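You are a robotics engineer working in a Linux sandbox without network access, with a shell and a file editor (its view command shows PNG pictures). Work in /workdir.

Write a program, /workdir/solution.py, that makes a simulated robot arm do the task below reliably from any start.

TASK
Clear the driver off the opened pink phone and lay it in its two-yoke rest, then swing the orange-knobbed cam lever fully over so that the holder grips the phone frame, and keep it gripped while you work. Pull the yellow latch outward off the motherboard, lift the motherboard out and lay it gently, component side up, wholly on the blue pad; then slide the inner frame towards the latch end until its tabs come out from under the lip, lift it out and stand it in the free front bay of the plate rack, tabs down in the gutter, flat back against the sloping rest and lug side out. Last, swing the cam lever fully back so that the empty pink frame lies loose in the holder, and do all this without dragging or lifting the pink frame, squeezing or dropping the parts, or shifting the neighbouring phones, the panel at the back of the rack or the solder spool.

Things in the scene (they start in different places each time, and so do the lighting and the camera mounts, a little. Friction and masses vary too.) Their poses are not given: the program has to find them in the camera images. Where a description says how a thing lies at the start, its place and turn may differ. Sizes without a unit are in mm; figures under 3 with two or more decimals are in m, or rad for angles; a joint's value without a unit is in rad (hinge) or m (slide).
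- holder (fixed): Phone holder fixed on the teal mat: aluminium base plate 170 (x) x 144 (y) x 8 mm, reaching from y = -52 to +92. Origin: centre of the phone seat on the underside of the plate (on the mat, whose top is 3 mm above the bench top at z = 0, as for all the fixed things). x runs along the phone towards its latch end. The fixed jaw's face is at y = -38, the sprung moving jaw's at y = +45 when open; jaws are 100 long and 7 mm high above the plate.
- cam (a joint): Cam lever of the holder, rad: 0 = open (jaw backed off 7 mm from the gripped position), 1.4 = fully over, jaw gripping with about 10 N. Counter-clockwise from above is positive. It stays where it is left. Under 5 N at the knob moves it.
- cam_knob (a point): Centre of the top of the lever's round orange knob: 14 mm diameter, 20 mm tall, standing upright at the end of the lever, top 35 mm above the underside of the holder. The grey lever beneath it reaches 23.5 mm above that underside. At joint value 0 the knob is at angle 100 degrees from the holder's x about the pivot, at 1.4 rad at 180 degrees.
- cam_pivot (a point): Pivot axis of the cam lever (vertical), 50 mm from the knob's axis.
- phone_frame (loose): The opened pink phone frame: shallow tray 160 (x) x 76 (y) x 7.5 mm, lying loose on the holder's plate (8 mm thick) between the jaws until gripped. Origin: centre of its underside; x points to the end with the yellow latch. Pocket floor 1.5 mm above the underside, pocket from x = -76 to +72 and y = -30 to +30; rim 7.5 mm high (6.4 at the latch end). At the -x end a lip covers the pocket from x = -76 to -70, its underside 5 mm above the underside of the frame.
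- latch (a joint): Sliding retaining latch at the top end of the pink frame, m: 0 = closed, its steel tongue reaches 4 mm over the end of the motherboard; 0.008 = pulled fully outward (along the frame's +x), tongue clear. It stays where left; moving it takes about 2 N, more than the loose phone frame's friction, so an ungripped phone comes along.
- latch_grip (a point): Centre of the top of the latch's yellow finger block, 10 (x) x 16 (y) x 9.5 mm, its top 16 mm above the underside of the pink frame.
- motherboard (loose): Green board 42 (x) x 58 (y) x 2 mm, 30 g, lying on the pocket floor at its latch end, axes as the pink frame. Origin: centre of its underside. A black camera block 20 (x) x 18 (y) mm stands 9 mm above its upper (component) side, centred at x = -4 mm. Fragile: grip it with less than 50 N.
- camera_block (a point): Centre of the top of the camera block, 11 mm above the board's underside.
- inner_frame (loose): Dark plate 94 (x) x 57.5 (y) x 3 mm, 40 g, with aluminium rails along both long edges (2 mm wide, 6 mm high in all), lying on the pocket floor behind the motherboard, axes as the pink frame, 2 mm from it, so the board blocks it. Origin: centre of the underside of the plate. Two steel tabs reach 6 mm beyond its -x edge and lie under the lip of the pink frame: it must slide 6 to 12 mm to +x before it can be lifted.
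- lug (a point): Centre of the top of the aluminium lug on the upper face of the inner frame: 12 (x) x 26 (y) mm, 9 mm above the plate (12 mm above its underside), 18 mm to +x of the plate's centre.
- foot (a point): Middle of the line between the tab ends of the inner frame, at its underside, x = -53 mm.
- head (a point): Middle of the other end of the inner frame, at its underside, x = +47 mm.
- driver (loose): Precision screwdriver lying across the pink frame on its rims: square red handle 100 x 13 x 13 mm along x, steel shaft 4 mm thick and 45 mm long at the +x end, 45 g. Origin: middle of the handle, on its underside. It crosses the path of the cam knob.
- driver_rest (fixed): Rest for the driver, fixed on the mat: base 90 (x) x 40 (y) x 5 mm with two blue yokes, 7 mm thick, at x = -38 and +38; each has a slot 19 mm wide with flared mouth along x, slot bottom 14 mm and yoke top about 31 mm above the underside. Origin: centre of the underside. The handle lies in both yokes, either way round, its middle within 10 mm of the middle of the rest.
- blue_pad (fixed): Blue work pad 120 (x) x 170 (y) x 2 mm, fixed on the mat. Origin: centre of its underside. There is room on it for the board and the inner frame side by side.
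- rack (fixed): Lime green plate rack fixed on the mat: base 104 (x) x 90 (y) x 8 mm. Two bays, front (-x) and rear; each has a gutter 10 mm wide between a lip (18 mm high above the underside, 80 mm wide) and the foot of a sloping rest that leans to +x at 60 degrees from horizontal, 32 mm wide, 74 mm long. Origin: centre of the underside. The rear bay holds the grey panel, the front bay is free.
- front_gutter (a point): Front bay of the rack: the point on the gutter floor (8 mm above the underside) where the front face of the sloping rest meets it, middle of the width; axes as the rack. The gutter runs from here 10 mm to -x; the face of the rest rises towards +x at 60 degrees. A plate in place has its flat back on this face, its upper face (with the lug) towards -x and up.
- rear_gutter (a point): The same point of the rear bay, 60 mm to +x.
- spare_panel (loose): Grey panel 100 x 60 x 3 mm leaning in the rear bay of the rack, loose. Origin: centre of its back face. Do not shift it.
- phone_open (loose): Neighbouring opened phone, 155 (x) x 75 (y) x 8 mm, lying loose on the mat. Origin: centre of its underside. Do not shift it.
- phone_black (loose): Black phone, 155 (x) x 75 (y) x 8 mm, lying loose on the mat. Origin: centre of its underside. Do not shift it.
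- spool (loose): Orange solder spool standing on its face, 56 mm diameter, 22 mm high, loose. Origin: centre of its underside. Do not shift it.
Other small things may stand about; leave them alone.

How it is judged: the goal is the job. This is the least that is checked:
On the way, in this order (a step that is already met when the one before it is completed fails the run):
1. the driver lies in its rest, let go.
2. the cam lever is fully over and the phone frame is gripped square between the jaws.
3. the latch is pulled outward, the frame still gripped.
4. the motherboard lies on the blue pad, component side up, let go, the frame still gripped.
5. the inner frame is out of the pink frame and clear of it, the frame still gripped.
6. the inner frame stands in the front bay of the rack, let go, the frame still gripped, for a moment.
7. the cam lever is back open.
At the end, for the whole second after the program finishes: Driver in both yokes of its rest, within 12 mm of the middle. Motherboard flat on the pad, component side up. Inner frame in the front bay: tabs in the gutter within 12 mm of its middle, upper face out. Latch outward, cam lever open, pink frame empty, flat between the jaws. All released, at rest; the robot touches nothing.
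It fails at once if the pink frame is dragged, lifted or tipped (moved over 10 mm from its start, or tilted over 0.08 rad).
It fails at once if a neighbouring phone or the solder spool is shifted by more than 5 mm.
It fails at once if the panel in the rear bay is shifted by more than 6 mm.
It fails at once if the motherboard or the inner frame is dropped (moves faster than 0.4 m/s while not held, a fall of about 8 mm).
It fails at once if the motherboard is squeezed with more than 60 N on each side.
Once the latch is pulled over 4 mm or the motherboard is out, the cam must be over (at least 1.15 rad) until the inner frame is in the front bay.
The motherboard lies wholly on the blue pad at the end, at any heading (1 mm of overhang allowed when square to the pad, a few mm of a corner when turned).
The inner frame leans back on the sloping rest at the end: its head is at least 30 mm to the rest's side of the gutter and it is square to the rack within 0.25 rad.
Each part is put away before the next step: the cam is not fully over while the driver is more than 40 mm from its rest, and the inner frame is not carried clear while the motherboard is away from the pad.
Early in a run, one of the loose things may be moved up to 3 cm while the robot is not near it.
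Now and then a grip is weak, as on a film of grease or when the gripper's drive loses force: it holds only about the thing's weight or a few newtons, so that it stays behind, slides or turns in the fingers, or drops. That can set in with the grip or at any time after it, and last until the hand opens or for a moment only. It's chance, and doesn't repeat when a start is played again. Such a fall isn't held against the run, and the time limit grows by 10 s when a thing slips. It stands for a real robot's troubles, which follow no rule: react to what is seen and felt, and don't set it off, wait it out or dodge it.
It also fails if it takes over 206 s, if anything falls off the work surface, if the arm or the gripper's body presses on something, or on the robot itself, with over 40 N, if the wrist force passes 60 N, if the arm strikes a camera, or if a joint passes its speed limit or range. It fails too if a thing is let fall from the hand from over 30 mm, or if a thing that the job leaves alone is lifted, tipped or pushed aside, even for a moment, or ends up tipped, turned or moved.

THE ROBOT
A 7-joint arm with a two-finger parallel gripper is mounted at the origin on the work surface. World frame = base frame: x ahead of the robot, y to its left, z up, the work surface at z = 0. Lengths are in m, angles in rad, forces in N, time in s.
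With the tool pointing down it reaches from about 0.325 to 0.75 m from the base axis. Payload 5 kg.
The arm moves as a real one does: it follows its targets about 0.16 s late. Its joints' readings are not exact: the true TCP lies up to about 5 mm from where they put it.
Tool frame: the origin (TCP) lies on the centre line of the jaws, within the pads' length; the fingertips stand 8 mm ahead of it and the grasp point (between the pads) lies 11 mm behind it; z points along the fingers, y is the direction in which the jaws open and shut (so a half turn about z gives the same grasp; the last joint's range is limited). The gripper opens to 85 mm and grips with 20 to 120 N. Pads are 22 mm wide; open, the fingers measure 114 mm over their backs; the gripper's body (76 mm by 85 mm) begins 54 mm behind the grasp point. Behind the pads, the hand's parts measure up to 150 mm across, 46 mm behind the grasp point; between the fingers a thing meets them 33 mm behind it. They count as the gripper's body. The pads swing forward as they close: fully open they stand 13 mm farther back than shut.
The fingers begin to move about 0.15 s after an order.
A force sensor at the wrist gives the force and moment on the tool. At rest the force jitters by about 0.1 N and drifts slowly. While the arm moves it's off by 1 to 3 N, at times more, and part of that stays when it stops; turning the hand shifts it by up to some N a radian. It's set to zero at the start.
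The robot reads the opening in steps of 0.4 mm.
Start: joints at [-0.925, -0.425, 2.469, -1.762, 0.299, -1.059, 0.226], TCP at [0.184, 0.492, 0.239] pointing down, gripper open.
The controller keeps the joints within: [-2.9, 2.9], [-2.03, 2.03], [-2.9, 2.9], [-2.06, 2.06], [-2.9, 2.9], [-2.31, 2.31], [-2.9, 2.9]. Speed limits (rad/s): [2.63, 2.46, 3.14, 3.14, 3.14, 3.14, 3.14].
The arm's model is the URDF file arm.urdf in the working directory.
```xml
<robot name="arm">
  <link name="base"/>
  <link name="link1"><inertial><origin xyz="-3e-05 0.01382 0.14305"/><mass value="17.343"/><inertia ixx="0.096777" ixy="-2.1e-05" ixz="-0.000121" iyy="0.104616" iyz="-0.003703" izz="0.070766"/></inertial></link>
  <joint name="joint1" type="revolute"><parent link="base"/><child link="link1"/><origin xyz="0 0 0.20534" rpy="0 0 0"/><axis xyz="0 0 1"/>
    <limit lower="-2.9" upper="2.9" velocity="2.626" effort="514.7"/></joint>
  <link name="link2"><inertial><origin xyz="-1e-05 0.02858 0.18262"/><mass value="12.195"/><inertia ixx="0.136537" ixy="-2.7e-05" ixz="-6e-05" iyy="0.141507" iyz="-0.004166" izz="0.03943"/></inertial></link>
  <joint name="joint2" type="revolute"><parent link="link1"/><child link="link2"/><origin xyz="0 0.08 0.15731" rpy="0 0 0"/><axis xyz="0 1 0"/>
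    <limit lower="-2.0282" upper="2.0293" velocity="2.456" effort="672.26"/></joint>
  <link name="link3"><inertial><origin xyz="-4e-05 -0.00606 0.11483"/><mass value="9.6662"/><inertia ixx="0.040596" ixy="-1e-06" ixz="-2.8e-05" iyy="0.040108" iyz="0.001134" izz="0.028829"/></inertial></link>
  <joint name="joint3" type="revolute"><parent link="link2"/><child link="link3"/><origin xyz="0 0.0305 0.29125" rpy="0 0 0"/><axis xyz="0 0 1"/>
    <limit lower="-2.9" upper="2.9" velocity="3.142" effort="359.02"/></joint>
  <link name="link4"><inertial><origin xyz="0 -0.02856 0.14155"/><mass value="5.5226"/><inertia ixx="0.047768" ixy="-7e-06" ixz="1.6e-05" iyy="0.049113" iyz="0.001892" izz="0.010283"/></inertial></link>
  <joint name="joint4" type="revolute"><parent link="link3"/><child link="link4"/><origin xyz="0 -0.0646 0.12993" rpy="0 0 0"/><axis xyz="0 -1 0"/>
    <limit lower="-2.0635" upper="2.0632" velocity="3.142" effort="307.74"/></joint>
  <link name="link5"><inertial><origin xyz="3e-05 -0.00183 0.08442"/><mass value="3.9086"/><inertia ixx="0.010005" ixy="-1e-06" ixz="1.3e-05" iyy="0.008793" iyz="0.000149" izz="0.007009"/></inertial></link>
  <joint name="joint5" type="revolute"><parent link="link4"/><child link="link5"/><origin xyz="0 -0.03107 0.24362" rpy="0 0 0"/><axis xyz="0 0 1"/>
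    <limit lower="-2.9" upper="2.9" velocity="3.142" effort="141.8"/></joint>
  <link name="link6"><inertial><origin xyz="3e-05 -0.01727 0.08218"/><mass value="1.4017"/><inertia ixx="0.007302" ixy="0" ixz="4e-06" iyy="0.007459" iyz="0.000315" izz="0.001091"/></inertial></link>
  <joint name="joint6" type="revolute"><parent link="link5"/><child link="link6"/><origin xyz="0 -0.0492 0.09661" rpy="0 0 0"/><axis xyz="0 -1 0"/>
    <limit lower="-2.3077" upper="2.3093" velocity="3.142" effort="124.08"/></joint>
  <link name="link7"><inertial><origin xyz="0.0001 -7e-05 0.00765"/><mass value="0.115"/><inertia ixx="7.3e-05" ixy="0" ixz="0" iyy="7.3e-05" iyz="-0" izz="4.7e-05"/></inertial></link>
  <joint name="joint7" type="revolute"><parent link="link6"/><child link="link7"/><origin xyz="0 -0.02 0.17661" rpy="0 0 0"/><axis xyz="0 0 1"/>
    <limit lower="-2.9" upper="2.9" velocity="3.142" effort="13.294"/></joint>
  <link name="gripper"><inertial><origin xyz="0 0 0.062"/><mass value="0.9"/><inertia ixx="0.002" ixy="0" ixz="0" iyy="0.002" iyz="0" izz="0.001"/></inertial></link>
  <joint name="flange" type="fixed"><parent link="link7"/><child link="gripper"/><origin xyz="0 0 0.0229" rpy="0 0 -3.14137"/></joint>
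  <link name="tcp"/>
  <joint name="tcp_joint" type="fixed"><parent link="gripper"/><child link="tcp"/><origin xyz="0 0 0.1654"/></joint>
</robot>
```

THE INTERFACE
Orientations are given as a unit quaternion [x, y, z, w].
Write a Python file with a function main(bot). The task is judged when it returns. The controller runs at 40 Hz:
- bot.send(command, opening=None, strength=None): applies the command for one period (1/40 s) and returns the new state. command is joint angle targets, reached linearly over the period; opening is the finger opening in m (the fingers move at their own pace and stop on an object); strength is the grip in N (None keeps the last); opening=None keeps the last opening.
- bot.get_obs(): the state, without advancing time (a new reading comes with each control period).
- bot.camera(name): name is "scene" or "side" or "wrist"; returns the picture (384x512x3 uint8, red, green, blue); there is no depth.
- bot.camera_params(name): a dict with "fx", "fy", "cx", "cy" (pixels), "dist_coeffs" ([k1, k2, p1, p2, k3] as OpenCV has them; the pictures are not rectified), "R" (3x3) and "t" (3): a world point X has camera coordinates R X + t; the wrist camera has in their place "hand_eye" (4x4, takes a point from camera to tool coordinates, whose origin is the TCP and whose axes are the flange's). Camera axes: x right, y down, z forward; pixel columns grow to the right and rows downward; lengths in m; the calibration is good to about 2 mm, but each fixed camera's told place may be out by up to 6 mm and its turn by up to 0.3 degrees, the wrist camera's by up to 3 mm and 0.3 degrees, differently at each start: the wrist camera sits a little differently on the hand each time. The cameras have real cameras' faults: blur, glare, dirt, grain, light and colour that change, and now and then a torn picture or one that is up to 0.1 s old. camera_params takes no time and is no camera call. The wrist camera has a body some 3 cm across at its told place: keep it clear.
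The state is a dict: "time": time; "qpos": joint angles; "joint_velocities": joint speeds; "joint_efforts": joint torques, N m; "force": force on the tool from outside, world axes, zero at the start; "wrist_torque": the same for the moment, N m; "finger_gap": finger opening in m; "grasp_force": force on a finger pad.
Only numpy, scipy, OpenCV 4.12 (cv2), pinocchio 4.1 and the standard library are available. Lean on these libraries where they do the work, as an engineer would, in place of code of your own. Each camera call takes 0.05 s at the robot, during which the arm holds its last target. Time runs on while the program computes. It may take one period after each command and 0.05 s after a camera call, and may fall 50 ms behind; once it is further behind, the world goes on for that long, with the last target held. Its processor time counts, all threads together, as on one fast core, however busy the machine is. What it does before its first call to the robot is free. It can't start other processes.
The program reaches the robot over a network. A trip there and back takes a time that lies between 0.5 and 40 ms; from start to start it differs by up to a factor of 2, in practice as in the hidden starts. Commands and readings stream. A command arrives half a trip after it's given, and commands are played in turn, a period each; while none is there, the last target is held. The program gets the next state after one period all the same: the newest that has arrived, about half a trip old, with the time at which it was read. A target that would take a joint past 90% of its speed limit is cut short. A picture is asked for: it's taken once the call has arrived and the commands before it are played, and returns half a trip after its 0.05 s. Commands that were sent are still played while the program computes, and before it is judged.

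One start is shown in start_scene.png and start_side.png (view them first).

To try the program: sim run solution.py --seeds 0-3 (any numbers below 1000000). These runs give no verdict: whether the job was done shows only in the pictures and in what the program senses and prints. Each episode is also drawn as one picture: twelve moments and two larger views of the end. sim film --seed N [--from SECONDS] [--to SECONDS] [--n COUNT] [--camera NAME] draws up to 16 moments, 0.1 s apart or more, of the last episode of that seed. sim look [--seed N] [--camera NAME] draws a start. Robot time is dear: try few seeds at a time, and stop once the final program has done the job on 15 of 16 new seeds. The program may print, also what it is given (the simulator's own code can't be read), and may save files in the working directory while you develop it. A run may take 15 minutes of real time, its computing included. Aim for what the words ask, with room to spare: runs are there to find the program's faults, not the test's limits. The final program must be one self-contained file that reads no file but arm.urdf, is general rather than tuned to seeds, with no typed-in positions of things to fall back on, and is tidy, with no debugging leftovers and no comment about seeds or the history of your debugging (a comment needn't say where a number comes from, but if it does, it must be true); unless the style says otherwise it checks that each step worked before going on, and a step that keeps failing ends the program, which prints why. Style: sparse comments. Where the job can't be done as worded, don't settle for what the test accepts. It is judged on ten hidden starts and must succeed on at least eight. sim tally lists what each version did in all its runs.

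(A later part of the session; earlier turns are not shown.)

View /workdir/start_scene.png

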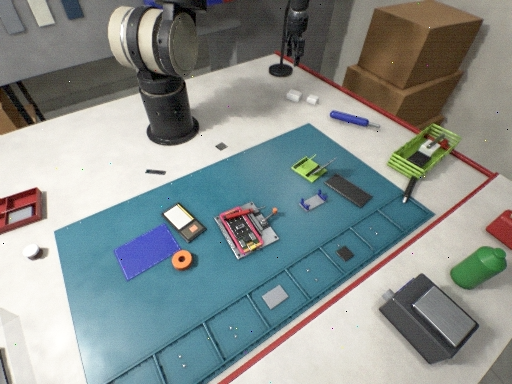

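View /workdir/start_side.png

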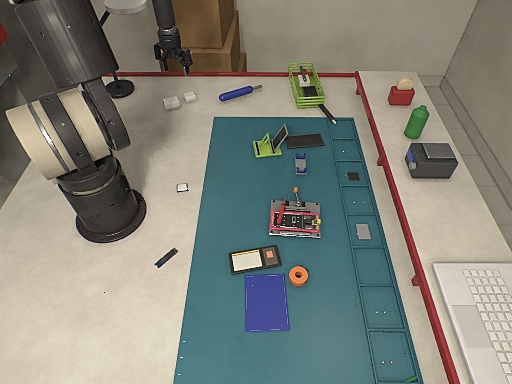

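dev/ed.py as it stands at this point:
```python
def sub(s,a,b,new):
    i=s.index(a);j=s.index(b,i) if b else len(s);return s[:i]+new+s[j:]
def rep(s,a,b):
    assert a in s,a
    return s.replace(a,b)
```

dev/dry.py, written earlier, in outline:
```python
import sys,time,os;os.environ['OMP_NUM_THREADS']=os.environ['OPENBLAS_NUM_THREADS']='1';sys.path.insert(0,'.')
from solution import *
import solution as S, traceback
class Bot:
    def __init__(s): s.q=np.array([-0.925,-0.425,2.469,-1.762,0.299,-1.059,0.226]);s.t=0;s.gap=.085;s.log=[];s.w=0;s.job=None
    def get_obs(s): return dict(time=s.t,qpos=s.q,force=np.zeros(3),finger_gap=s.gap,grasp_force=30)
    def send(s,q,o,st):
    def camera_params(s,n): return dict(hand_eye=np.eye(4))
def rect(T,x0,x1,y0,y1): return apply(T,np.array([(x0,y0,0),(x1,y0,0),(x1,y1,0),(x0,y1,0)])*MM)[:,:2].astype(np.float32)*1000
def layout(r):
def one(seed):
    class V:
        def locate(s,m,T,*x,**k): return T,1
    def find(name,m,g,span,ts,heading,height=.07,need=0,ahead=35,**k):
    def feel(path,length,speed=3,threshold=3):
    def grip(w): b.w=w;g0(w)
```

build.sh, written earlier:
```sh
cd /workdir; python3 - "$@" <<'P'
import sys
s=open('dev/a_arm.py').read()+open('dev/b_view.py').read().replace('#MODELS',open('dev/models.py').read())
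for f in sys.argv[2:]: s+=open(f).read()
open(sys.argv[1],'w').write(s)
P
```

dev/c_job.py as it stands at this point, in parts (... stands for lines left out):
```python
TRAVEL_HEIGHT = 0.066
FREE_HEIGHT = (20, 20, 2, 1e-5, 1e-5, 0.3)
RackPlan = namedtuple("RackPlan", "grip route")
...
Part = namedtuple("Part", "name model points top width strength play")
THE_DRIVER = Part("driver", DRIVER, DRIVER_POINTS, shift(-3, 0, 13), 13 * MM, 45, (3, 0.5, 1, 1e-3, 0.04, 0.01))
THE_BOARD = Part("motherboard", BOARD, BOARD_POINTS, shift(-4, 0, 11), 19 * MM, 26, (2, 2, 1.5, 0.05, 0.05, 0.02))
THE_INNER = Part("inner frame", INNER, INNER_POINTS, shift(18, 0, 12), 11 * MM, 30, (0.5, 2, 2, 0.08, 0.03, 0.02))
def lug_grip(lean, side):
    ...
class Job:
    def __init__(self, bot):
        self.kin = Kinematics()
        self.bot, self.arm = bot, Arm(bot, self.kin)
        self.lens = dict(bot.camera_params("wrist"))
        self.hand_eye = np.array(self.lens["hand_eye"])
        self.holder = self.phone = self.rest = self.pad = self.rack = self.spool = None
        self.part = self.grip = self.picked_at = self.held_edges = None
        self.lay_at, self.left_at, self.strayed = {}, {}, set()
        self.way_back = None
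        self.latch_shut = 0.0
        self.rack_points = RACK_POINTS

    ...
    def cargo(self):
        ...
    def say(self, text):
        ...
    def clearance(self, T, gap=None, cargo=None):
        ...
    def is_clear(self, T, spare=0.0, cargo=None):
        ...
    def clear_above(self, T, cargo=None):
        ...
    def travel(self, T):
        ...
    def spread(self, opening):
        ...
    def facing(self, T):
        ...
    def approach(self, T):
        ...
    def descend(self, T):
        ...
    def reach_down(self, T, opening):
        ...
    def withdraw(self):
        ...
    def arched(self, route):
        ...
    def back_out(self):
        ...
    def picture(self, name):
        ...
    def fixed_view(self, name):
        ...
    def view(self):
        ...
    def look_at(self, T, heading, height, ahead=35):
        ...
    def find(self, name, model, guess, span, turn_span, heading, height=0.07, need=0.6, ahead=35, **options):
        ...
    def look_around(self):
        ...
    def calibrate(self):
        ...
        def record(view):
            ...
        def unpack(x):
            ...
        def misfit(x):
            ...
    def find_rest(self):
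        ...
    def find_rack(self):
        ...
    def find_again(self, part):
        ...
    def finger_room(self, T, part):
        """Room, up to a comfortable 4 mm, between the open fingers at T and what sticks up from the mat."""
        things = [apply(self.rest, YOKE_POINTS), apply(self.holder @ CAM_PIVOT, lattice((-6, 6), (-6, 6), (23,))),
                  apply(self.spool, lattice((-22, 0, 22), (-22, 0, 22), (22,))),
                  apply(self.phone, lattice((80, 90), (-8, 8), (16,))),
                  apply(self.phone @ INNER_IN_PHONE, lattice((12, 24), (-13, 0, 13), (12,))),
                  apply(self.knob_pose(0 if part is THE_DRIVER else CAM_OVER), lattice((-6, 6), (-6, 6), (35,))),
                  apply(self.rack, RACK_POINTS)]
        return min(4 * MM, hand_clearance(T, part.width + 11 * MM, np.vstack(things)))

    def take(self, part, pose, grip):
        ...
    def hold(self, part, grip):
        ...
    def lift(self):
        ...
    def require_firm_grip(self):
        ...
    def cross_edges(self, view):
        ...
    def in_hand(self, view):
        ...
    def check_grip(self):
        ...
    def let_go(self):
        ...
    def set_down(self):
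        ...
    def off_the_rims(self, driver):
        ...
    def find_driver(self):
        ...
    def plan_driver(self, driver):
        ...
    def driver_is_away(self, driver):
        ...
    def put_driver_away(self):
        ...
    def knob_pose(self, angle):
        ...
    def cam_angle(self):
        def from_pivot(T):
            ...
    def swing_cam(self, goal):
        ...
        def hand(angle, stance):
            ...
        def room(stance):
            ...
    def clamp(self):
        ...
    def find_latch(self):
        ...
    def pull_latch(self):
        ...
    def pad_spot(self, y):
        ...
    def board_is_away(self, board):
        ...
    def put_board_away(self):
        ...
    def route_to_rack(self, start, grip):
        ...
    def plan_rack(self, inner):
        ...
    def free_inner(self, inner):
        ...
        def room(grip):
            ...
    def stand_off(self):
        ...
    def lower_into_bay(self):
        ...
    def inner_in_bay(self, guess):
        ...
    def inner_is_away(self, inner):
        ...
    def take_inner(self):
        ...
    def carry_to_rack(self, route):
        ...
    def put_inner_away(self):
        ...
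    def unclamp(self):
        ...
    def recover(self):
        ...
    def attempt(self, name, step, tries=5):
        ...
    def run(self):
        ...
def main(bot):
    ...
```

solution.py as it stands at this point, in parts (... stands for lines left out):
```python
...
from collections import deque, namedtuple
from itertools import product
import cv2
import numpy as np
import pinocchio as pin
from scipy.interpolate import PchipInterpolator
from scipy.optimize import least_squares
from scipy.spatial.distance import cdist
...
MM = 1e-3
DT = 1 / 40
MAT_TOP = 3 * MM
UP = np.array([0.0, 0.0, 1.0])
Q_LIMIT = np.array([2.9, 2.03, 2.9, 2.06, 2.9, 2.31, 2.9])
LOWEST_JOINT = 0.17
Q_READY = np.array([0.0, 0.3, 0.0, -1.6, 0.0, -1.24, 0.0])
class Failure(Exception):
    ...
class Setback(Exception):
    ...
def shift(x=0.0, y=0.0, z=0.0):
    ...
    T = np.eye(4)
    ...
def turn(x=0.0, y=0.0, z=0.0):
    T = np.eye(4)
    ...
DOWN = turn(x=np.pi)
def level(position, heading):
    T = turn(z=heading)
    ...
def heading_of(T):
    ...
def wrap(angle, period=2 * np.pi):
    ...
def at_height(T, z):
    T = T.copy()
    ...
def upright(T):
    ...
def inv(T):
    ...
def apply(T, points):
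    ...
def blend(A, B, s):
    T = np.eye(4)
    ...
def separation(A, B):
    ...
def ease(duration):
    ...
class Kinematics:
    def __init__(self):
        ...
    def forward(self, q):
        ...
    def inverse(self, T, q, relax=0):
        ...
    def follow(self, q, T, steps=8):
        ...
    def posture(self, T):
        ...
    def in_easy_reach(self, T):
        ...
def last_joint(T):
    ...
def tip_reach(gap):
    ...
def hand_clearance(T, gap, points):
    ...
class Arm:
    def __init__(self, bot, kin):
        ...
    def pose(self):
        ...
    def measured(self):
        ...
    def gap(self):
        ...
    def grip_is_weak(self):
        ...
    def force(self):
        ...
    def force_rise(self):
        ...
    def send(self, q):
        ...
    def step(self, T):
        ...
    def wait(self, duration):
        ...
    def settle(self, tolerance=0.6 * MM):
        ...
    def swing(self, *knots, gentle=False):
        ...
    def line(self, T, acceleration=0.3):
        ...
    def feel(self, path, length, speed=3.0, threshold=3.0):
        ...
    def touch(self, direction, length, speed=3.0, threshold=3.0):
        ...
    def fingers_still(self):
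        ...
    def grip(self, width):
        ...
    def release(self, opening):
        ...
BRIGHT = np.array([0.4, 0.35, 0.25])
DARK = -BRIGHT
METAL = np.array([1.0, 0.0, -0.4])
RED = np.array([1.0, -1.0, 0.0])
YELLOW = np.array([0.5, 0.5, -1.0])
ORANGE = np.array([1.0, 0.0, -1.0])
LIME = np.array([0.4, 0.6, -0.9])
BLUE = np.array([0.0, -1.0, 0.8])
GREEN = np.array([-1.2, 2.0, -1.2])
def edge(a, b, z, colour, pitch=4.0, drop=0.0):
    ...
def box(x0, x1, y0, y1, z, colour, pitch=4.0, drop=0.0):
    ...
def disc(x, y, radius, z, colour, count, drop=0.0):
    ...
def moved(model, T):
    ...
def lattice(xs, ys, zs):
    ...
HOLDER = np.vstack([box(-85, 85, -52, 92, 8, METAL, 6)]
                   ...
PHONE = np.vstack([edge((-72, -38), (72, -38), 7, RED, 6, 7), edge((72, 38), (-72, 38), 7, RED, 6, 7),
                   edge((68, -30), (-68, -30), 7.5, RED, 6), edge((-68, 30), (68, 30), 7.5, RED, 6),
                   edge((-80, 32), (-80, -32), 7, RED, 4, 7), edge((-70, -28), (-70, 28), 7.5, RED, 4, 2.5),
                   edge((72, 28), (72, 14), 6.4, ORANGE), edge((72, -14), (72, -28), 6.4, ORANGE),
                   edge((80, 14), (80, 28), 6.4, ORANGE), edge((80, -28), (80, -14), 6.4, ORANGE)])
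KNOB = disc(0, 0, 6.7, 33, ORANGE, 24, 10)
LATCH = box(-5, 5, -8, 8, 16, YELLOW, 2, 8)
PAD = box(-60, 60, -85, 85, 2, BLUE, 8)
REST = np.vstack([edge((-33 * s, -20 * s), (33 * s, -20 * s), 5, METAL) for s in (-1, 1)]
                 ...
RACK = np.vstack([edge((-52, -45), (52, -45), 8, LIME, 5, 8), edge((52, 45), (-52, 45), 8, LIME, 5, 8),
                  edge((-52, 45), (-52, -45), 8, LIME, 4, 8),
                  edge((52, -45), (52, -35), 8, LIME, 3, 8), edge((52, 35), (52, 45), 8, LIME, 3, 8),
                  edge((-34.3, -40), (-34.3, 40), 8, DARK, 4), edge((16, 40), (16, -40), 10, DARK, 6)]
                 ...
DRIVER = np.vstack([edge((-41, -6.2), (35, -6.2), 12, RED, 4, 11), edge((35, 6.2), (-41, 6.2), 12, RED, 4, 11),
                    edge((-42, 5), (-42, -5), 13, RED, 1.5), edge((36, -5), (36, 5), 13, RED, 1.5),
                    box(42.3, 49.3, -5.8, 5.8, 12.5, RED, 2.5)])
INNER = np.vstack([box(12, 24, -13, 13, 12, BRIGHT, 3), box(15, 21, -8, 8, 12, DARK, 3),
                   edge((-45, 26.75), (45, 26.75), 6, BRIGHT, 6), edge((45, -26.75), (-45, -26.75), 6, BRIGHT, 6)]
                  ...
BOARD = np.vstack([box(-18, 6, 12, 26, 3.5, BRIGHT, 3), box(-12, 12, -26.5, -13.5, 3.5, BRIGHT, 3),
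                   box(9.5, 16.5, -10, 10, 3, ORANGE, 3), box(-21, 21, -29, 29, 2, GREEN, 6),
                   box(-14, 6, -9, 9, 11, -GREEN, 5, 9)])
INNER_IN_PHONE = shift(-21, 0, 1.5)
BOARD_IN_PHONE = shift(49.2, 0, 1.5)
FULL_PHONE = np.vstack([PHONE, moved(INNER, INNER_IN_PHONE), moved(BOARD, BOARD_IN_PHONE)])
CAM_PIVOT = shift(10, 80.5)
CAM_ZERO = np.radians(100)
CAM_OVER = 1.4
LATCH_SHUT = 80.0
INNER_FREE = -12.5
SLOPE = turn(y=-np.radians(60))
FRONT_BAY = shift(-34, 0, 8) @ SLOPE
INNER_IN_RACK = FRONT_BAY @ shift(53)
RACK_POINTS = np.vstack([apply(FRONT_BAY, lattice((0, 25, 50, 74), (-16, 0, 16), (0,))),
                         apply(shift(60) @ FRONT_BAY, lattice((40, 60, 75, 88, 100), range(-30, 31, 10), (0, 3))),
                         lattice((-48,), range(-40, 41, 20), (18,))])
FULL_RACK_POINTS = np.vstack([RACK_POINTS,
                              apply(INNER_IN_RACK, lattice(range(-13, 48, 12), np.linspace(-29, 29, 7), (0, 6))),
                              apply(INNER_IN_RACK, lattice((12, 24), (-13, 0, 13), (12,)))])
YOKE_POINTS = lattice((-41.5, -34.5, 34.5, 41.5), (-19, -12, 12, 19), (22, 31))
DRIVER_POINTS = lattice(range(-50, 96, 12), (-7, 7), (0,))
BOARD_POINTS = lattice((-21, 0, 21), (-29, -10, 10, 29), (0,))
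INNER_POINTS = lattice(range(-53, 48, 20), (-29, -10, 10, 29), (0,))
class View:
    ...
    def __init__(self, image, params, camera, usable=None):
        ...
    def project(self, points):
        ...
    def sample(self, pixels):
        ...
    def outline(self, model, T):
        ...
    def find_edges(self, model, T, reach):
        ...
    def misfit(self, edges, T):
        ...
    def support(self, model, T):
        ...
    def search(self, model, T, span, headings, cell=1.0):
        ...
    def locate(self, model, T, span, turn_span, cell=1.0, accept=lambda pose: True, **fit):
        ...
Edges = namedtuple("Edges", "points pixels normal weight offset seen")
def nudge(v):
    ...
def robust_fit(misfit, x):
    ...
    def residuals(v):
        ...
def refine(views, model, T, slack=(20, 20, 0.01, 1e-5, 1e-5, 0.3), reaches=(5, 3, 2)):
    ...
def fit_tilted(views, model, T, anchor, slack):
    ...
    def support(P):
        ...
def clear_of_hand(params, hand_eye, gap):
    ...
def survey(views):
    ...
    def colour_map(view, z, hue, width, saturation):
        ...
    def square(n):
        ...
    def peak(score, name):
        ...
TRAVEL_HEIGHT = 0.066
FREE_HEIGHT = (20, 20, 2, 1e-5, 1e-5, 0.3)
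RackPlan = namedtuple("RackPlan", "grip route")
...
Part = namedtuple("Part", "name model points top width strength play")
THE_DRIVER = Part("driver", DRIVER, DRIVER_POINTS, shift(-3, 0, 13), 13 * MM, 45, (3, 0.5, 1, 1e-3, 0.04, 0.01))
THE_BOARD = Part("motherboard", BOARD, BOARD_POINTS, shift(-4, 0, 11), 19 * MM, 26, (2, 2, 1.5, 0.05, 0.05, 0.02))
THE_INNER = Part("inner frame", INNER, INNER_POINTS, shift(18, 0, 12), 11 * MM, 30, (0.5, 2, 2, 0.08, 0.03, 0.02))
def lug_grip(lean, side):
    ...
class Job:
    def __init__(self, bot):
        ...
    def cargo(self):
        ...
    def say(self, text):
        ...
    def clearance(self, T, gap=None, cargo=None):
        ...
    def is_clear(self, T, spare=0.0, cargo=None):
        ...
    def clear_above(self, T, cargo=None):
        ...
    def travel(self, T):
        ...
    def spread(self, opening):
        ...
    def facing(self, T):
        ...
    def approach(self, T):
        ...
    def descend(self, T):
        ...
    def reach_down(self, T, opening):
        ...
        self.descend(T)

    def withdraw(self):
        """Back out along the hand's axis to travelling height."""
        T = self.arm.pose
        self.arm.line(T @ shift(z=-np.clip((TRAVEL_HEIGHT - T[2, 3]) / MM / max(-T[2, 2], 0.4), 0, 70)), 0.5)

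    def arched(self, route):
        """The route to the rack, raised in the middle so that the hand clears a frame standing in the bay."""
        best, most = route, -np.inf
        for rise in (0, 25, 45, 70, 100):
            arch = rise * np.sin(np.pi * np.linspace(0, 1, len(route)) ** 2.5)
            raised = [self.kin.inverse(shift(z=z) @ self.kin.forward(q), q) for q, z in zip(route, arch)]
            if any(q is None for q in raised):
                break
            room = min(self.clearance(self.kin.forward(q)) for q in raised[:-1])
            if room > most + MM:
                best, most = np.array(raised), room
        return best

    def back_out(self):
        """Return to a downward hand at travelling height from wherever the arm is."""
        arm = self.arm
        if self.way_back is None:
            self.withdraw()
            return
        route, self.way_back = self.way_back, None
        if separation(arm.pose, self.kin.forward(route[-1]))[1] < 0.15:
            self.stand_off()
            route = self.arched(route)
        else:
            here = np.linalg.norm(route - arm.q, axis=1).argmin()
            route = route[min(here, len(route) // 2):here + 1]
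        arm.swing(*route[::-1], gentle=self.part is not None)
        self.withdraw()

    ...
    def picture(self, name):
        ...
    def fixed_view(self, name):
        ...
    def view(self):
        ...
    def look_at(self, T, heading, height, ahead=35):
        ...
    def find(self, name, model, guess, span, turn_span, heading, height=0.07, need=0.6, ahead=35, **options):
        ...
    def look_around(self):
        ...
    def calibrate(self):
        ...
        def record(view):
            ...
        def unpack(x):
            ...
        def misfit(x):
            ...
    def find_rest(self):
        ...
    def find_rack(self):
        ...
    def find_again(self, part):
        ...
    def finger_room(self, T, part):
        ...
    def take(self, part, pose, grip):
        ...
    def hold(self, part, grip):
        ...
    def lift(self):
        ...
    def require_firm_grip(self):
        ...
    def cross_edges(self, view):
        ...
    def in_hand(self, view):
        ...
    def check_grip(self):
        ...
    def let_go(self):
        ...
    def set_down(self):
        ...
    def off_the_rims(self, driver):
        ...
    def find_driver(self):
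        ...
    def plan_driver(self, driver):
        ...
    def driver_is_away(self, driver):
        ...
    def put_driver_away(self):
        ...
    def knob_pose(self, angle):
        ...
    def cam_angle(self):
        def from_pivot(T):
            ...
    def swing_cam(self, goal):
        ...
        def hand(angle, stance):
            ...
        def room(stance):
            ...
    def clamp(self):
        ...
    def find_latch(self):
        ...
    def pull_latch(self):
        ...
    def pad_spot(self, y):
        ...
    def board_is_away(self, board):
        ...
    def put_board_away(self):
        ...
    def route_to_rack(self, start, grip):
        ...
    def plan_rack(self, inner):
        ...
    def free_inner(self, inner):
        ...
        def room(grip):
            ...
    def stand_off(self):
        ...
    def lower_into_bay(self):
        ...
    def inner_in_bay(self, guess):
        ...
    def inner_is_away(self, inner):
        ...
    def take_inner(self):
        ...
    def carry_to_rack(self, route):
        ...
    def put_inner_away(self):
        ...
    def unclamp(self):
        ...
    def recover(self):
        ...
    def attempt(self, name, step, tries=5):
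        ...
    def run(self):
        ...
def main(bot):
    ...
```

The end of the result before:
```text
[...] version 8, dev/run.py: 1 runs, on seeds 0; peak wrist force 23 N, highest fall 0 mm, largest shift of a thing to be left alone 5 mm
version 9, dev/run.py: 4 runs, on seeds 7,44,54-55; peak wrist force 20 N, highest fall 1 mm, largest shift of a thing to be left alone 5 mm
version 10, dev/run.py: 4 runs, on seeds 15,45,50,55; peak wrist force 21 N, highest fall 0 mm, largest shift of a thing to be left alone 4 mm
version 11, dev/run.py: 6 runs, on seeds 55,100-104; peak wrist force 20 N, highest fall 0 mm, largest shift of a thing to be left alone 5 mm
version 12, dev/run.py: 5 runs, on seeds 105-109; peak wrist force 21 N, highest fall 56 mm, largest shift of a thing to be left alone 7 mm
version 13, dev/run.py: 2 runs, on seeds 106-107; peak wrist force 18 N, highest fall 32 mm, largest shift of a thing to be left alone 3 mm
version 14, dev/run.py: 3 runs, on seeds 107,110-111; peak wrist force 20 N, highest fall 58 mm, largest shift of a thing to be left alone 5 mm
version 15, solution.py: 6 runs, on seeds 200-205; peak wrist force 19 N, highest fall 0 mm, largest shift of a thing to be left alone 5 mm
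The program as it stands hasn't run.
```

```bash
cd /workdir && sed -n 305,485p dev/c_job.py; grep -n "RACK_POINTS" dev/*.py | head
```

```text
                arm.line(arm.pose @ shift(z=-1))
        else:
            self.reach_down(pose @ grip, part.width + 11 * MM)
        self.hold(part, inv(pose) @ arm.pose)

    def hold(self, part, grip):
        self.part, self.grip, self.picked_at = part, grip, self.arm.pose
        self.arm.grip(part.width)
        self.held_edges = self.cross_edges(self.view())
        if self.arm.grip_is_weak:
            raise Setback("the grip is weak")

    def lift(self):
        self.arm.strength = self.part.strength
        self.arm.line(shift(z=12) @ self.arm.pose, 0.15)
        self.require_firm_grip()

    def require_firm_grip(self):
        # Glare can look like a slip every time, so the picture alone stops only the first try.
        if (self.check_grip() and self.part.name not in self.left_at) or self.arm.grip_is_weak:
            raise Setback("the grip is weak")

    def cross_edges(self, view):
        """Picture offsets of the held part's edges that run across the way it could slide, NaN if unseen."""
        edges = view.find_edges(self.part.model, view.camera @ inv(self.hand_eye) @ inv(self.grip), 6)
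        return np.where((edges.weight > 0.8) & (np.abs(edges.normal[:, 1]) > 0.7), edges.offset, np.nan)

    def in_hand(self, view):
        """The hand's pose in the axes of the part it holds, if the view shows that clearly."""
        model, hand = self.part.model, view.camera @ inv(self.hand_eye)
        fits = [refine([view], model, hand @ turn(y=swivel) @ inv(self.grip), self.part.play, reaches=(10, 6, 3, 2))
                for swivel in (0, 0.12, -0.12, 0.25, -0.25, 0.38, -0.38)]
        best = max(fits, key=lambda T: view.support(model, T))
        needed = max(0.45, view.support(model, hand @ inv(self.grip)) + 0.1)
        return inv(best) @ hand if view.support(model, best) > needed else None

    def check_grip(self):
        """Whether the part has moved in the fingers; a moderate move that is seen clearly is allowed for."""
        view = self.view()
        unmoved = np.abs(self.cross_edges(view) - self.held_edges) < 2.5
        if unmoved.sum() >= 0.3 * np.isfinite(self.held_edges).sum() - 1:
            return False
        seen = self.in_hand(view)
        if seen is not None and seen[2, 2] < -0.66:
            self.grip = seen
            self.held_edges = self.cross_edges(view)
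        return True

    def let_go(self):
        part = self.part
        self.left_at[part.name] = self.arm.measured @ inv(self.grip)
        self.part = None
        self.arm.release(part.width + 11 * MM)
        return self.left_at[part.name]

    def set_down(self):
        """Put the held part back where it was taken or, once it is under way, on the pad."""
        arm = self.arm
        if separation(arm.pose, self.picked_at)[0] < 20 * MM:
            depth, doubt = (arm.pose[2, 3] - self.picked_at[2, 3]) / MM, 3 if arm.grip_is_weak else 7
        else:
            self.back_out()
            spot = self.pad_spot(0) @ turn(z=np.pi / 2) if self.part is THE_DRIVER else self.pad_spot(-42)
            hands = [spot @ turn(z=a) @ shift(*(-self.part.points.mean(0) / MM)) @ self.grip for a in (0, np.pi)]
            self.approach(min(hands, key=lambda T: abs(last_joint(T)) + 10 * (self.kin.posture(T) is None)))
            depth, doubt = (apply(arm.pose, self.cargo)[:, 2].min() - self.pad[2, 3]) / MM + 3, 16
        if depth > doubt + 1:
            arm.line(shift(z=doubt - depth) @ arm.pose, 0.08)
        if depth > 1:
            arm.touch(-UP, min(depth, doubt), speed=2 + doubt / 8)

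    # ------------------------------------------------------------ driver

    def off_the_rims(self, driver):
        T = inv(self.phone) @ driver
        x, y = T[:2, 3] / MM
        return not (abs(np.sin(heading_of(T))) < 0.15 and abs(x) < 60 and abs(abs(y) - 34) < 9)

    def find_driver(self):
        """One view will do if it lies squarely on both rims, where its height is known."""
        if THE_DRIVER.name not in self.left_at:
            self.spread(0.05)
            across = self.left_at[THE_DRIVER.name] = self.phone @ shift(-30, 10, 7.5) @ turn(z=np.pi / 2)
            driver = self.find("driver", DRIVER, across, 70, np.pi, heading_of(across), 0.1, need=0.65,
                               cell=1.5, accept=self.off_the_rims)
            x, y, _ = (inv(self.phone) @ driver)[:3, 3] / MM
            if -76 < x < -24 and abs(y) < 26:
                del self.left_at[THE_DRIVER.name]
                return driver
        return self.find_again(THE_DRIVER)

    def plan_driver(self, driver):
        """Choose the grip and the pose in the rest; the hand leans or rolls if the rack's panel is in its way."""
        others = np.vstack([[self.knob_pose(a)[:3, 3] + 20 * MM * UP for a in np.linspace(0, CAM_OVER, 8)],
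                            apply(self.rack, RACK_POINTS), apply(self.spool, lattice((-20, 20), (-20, 20), (20,))),
                            apply(self.pad, lattice((-20, 20), range(-50, 51, 25), (20,)))])
        along = max((4, 12, -6, 19, -13, -19),
                    key=lambda x: self.finger_room(driver @ shift(x, 0, 10.5) @ DOWN, THE_DRIVER))
        options = []
        for flip, half, lean, roll in product((0, np.pi), (0, np.pi), (0, 0.3, -0.3, 0.55, -0.55, 0.75, -0.75),
                                              np.arange(-4, 5) * 0.13):
            tips = shift(along - 6 * np.sin(lean), 0, 2.3 + 11 * abs(np.sin(lean)))
            grip = tips @ turn(y=lean) @ turn(z=flip) @ shift(z=8.2) @ DOWN
            axis = 14 + 6.5 * (np.cos(roll) + abs(np.sin(roll)))
            seat = self.rest @ turn(z=half) @ shift((4 - along) / 6, 0, axis) @ turn(x=roll) @ shift(z=-6.5)
            first, last = last_joint(driver @ grip), last_joint(seat @ grip)
            shaft_room = cdist(apply(seat, lattice((60, 80, 95), (0,), (6.5,))), others).min()
            if max(abs(first), abs(last)) < 2.7 and along * lean < 6:
                options.append((max(0, 35 - shaft_room / MM) + 10 * abs(roll) + 4 * abs(lean)
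                                + 0.2 * abs(last - first) + 0.1 * abs(first - self.arm.q[6]), grip, seat))
        best, most = None, 0.0
        for _, grip, seat in sorted(options, key=lambda o: o[0]):
            poses = [T @ grip @ shift(z=z) for T in (driver, seat) for z in (0, -25, -50)]
            room = min(self.clearance(T, 0.024, apply(inv(grip), DRIVER_POINTS))
                       for T in poses + [shift(z=18) @ seat @ grip])
            if room > most and all(self.kin.in_easy_reach(T)
                                   for T in poses + [shift(z=25) @ self.clear_above(poses[-1])]):
                best, most = (grip, seat), room + 2 * MM
                if room > 8 * MM:
                    break
        if best is None:
            raise Failure("the hand cannot get at the driver's rest")
        return best

    def driver_is_away(self, driver):
        T = inv(self.rest) @ driver
        x, y, z = T[:3, 3] / MM
        if abs(x) < 8 and abs(y) < 4.5 and abs(z - 14) < 3.5 and abs(T[0, 0]) > 0.995:
            self.say(f"driver in its rest, {abs(x):.1f} mm from the middle")
            return True
        return False

    def put_driver_away(self):
        arm = self.arm
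        driver = self.find_driver()
        if self.driver_is_away(driver):
            return
        grip, seat = self.plan_driver(driver)
        self.take(THE_DRIVER, driver, grip)
        self.lift()
        self.approach(seat @ self.grip)
        margin = 18 if self.check_grip() or abs(seat[2, 1]) > 0.1 else 4
        self.descend(shift(z=margin) @ seat @ self.grip)
        arm.touch(-UP, margin + 3, speed=2.5 + margin / 6)
        self.let_go()
        self.withdraw()
        driver = self.find("driver", DRIVER, self.rest @ shift(z=14), 25, np.pi, heading_of(arm.pose), 0.08,
                           slack=(20, 20, 1, 1e-3, 0.01, 0.3))
        if not self.driver_is_away(driver):
            raise Setback("it is not in its yokes")

    # ------------------------------------------------------------ cam and latch

    def knob_pose(self, angle):
        """On the holder's underside below the knob, x towards the pivot."""
        return self.holder @ CAM_PIVOT @ turn(z=CAM_ZERO + angle - np.pi) @ shift(-50)

    def cam_angle(self):
        def from_pivot(T):
            return complex(*apply(inv(self.holder @ CAM_PIVOT), T[:3, 3])[:2] / MM)

        middle = self.knob_pose(CAM_OVER / 2)
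        knob = self.find("cam knob", KNOB, middle, 40, 0, heading_of(middle), 0.08, ahead=50,
                         accept=lambda T: abs(abs(from_pivot(T)) - 50) < 5, slack=(5, 5, 0.01, 1e-5, 1e-5, 1e-3))
        return wrap(np.angle(from_pivot(knob)) - CAM_ZERO)

    def swing_cam(self, goal):
        """Take the knob loosely between the pads and lead it round to its stop."""
        arm = self.arm
        self.spread(0.03)
        start = self.cam_angle()
        sense = 1 if goal else -1

        def hand(angle, stance):
            return self.knob_pose(angle) @ shift(z=26) @ stance @ shift(z=8) @ DOWN

        def room(stance):
            return min(self.clearance(hand(a, stance) @ shift(z=z), 0.024)
                       for a in np.linspace(-0.07, CAM_OVER + 0.07, 8) for z in (0, -30))

        stance = max((turn(z=skew) @ turn(y=lean) for lean in (0, 0.25, 0.45) for skew in (0, 0.3, -0.3, 0.6, -0.6)),
dev/c_job.py:33:        self.rack_points = RACK_POINTS
dev/c_job.py:296:                  apply(self.rack, RACK_POINTS)]
dev/c_job.py:399:                            apply(self.rack, RACK_POINTS), apply(self.spool, lattice((-20, 20), (-20, 20), (20,))),
dev/c_job.py:750:                self.rack_points = FULL_RACK_POINTS
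dev/dry.py:55:        T=kin.forward(q);c=min(c,(j.clearance(T,gap,None if rk else cargo)+(.004 if rk and j.rack_points is RACK_POINTS else 1 if rk and separation(T,K@INNER_IN_RACK@shift(18,0,12))[0]<.02 else 0),stp))
dev/models.py:42:RACK_POINTS = np.vstack([apply(FRONT_BAY, lattice((0, 25, 50, 74), (-16, 0, 16), (0,))),
dev/models.py:45:FULL_RACK_POINTS = np.vstack([RACK_POINTS,
dev/run.py:407:RACK_POINTS = np.vstack([apply(FRONT_BAY, lattice((0, 25, 50, 74), (-16, 0, 16), (0,))),
dev/run.py:663:        points = apply(self.rack, RACK_POINTS)
dev/run.py:891:                  apply(self.rack, RACK_POINTS)]
```

```bash
cd /workdir && cat > /tmp/e.py <<'E'
import sys;sys.path.append('dev')
from ed import *
s=open('dev/c_job.py').read()
a=s.index("    def arched(self, route):");b=s.index("    def back_out(self):")
s=s[:a]+'''    def arched(self, route):
        """The route to the rack, bowed so that the hand clears a frame standing in the bay."""
        best, most = route, -np.inf
        bow = np.sin(np.pi * np.linspace(0, 1, len(route)) ** 2.5)
        for back, rise in sorted(product((0, 30, 60), (0, 25, 45, 70, 100)), key=sum):
            bulge = self.rack[:3, :3] @ [-back, 0, rise]
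            bowed = [self.kin.inverse(shift(*(s * bulge)) @ self.kin.forward(q), q) for q, s in zip(route, bow)]
            if any(q is None for q in bowed):
                continue
            room = min(self.clearance(self.kin.forward(q)) for q in bowed[:-1])
            if room > most + MM:
                best, most = np.array(bowed), room
            if most > 15 * MM:
                break
        return best

'''+s[b:]
old='''                       for T in poses + [shift(z=18) @ seat @ grip])'''
new='''                       for T in poses + [shift(z=18) @ seat @ grip] + [shift(z=z) @ poses[-2] for z in (25, 50, 75)])'''
assert old in s
s=s.replace(old,new)
open('dev/c_job.py','w').write(s)
E
python3 /tmp/e.py && sh dev/build.sh solution.py dev/c_job.py && python3 dev/dry.py 600 | cut -c1-190 | tail -n +13
```

```text
73 [] -4 put_inner_away 0.37 0.2 1.9 78 [ 0.51 -0.04  0.42  0.2   0.18  0.53 -0.19] [((0.0), (0.0), 0.0), ((0.8), ([ 1.7 ,  1.32, -0.55, -1.92, -0.7 , -0.79,  0.78]), (0.12), (0.12), 0.3)]
133 [] -1 put_inner_away 0.42 0.2 1.9 84 [ 0.55 -0.02  0.5   0.25  0.17  0.62  0.31] [((0.0), (0.0), 0.0), ((0.8), ([ 1.34,  1.18, -0.27, -1.74, -1.03, -1.1 ,  0.83]), (0.12), (0.15), 0.3)]
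156 [] -6 put_inner_away 0.39 0.2 1.9 79 [ 0.47  0.02  0.41  0.26  0.16  0.53 -0.32] [((0.0), (0.0), 0.0), ((0.8), ([ 1.51,  1.14, -0.21, -1.82, -0.88, -1.17,  0.89]), (0.12), (0.14), 0.3)]
242 [] 2 put_inner_away 0.38 0.2 1.9 80 [ 0.47 -0.    0.39  0.25  0.09  0.55  0.24] [((0.0), (0.0), 0.0), ((0.8), ([ 1.52,  1.14, -0.19, -1.78, -0.8 , -1.23,  0.88]), (0.12), (0.13), 0.3)]
341 [] -2 put_inner_away 0.41 0.2 1.9 80 [0.54 0.01 0.39 0.26 0.11 0.53 0.29] [((0.3), (0.0), 0.1), ((0.8), ([ 1.53,  1.17, -0.23, -1.73, -0.79, -1.22,  0.83]), (0.12), (0.13), 0.4)]
400 [] -4 put_inner_away 0.36 0.2 1.9 77 [ 0.48 -0.03  0.4   0.2   0.23  0.54 -0.26] [((0.0), (0.0), 0.0), ((0.8), ([ 1.87,  1.46, -0.69, -1.93, -0.44, -0.65,  0.61]), (0.12), (0.09), 0.3)]
465 [] 4 put_inner_away 0.42 0.2 1.9 78 [ 0.59 -0.01  0.56  0.26  0.25  0.61 -0.29] [((0.0), (0.0), 0.0), ((0.8), ([ 1.26,  1.19, -0.3 , -1.72, -1.19, -1.02,  0.84]), (0.12), (0.18), 0.3)]
fails 0 vmax 1.9 t [78. 87.]
```

```bash
cd /workdir && sed -n 36,50p dev/models.py; cat > /tmp/d.py <<'E'
import sys;sys.path.insert(0,'dev');sys.argv=['x']
import dry
from dry import *
keep=[]
B=dry.Bot
class B2(B):
    def __init__(s): super().__init__();keep.append(s)
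dry.Bot=B2
dry.one(156);b=keep[0];j=b.job;seat=j.rack@INNER_IN_RACK
for q,v,gap,cargo,rk,stp,j.rack_points in b.log[::4]:
    if stp=='put_inner_away' and j.rack_points is not RACK_POINTS:
        T=j.kin.forward(q);P=apply(j.rack,j.rack_points);i=min(range(len(P)),key=lambda i:hand_clearance(T,gap,P[i:i+1]))
        print(round(j.clearance(T,gap)*1e3),apply(inv(j.rack),T[:3,3])*1e3,j.rack_points[i]*1e3,apply(inv(T),P[i])*1e3)
E
python3 /tmp/d.py
```

```text
CAM_OVER = 1.4
LATCH_SHUT = 80.0
INNER_FREE = -12.5
SLOPE = turn(y=-np.radians(60))
FRONT_BAY = shift(-34, 0, 8) @ SLOPE
INNER_IN_RACK = FRONT_BAY @ shift(53)
RACK_POINTS = np.vstack([apply(FRONT_BAY, lattice((0, 25, 50, 74), (-16, 0, 16), (0,))),
                         apply(shift(60) @ FRONT_BAY, lattice((40, 60, 75, 88, 100), range(-30, 31, 10), (0, 3))),
                         lattice((-48,), range(-40, 41, 20), (18,))])
FULL_RACK_POINTS = np.vstack([RACK_POINTS,
                              apply(INNER_IN_RACK, lattice(range(-13, 48, 12), np.linspace(-29, 29, 7), (0, 6))),
                              apply(INNER_IN_RACK, lattice((12, 24), (-13, 0, 13), (12,)))])
YOKE_POINTS = lattice((-41.5, -34.5, 34.5, 41.5), (-19, -12, 12, 19), (22, 31))
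DRIVER_POINTS = lattice(range(-50, 96, 12), (-7, 7), (0,))
BOARD_POINTS = lattice((-21, 0, 21), (-29, -10, 10, 29), (0,))
19 [-36.92  -1.28  92.78] [-11.89   0.    70.29] [24.5  -6.97 22.02]
18 [-34.7   -1.24  95.7 ] [-11.89   0.    70.29] [ 24.12 -10.67  21.71]
17 [-29.61  -1.44 102.8 ] [-11.89   0.    70.29] [ 23.59 -19.47  20.91]
17 [-22.74  -1.74 113.48] [-5.89  0.   80.68] [ 23.39 -20.12  20.26]
21 [-18.88  -0.46 122.64] [-5.89  0.   80.68] [ 23.82 -29.22  22.55]
30 [-20.24  -1.31 131.4 ] [-5.89  0.   80.68] [ 30.03 -33.76  27.18]
38 [-21.25  -1.66 141.33] [10.8  0.  97.6] [ 38.94 -14.48  34.88]
48 [-21.48  -2.79 154.08] [10.8  0.  97.6] [ 46.92 -19.73  40.61]
59 [-22.54  -4.27 166.57] [10.8  0.  97.6] [ 56.43 -21.66  47.25]
71 [-24.27  -7.09 177.58] [10.8  0.  97.6] [ 67.14 -19.08  52.96]
80 [-27.44 -12.38 183.78] [10.8  -9.67 97.6 ] [70.95 -8.55 61.57]
78 [-33.52 -22.67 179.41] [ 10.8  -19.33  97.6 ] [71.21 12.11 58.75]
63 [-43.96 -41.84 159.59] [ 10.8 -29.   97.6] [65.23 38.36 35.79]
61 [-55.94 -71.61 131.16] [ 10.8 -29.   97.6] [ 65.28  54.94 -10.85]
31 [ -60.61 -109.4   105.84] [10.8 29.  97.6] [ 111.67   40.64 -100.99]
7 [ -51.36 -146.77   88.9 ] [10.8  0.  97.6] [ 103.63   24.99 -118.82]
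-7 [ -34.03 -176.5    78.99] [ 10.8 -29.   97.6] [  94.      4.33 -123.52]
8 [ -16.73 -198.69   72.64] [ 16.  -29.   94.6] [ 104.1   -16.11 -138.75]
23 [  -1.83 -215.41   68.4 ] [ 73.4 -30.   96.1] [ 118.96   17.91 -162.27]
30 [   9.5  -227.38   65.55] [ 73.4 -30.   96.1] [ 122.63    1.92 -170.1 ]
37 [  16.86 -235.07   63.77] [ 73.4 -30.   96.1] [ 124.9   -8.5 -175. ]
41 [  20.79 -239.13   62.85] [ 73.4 -30.   96.1] [ 126.07  -14.06 -177.53]
42 [  22.17 -240.55   62.53] [ 73.4 -30.   96.1] [ 126.48  -16.01 -178.41]
42 [  22.3  -240.67   62.51] [ 73.4 -30.   96.1] [ 126.51  -16.18 -178.48]
42 [  22.41 -240.32   62.86] [ 73.4 -30.   96.1] [ 126.51  -16.18 -177.97]
```

```bash
cd /workdir && cat > /tmp/e.py <<'E'
s=open('dev/c_job.py').read()
a=s.index("    def arched(self, route):");b=s.index("    def back_out(self):")
s=s[:a]+'''    def arched(self, route):
        """The route to the rack, raised between its ends so that the hand clears a frame standing in the bay."""
        best, most = route, -np.inf
        for rise, skew in [(0, 1), *product((25, 45, 70, 100), (2.5, 1, 0.6))]:
            arch = rise * np.sin(np.pi * np.linspace(0, 1, len(route)) ** skew)
            raised = [self.kin.inverse(shift(z=z) @ self.kin.forward(q), q) for q, z in zip(route, arch)]
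            if any(q is None for q in raised):
                continue
            room = min(self.clearance(self.kin.forward(q)) for q in raised[:-1])
            if room > most + MM:
                best, most = np.array(raised), room
            if most > 15 * MM:
                break
        return best

'''+s[b:]
open('dev/c_job.py','w').write(s)
E
python3 /tmp/e.py && sh dev/build.sh solution.py dev/c_job.py && python3 dev/dry.py 600 | cut -c1-190 | tail -n +13
```

```text
fails 0 vmax 1.9 t [78. 87.]
```

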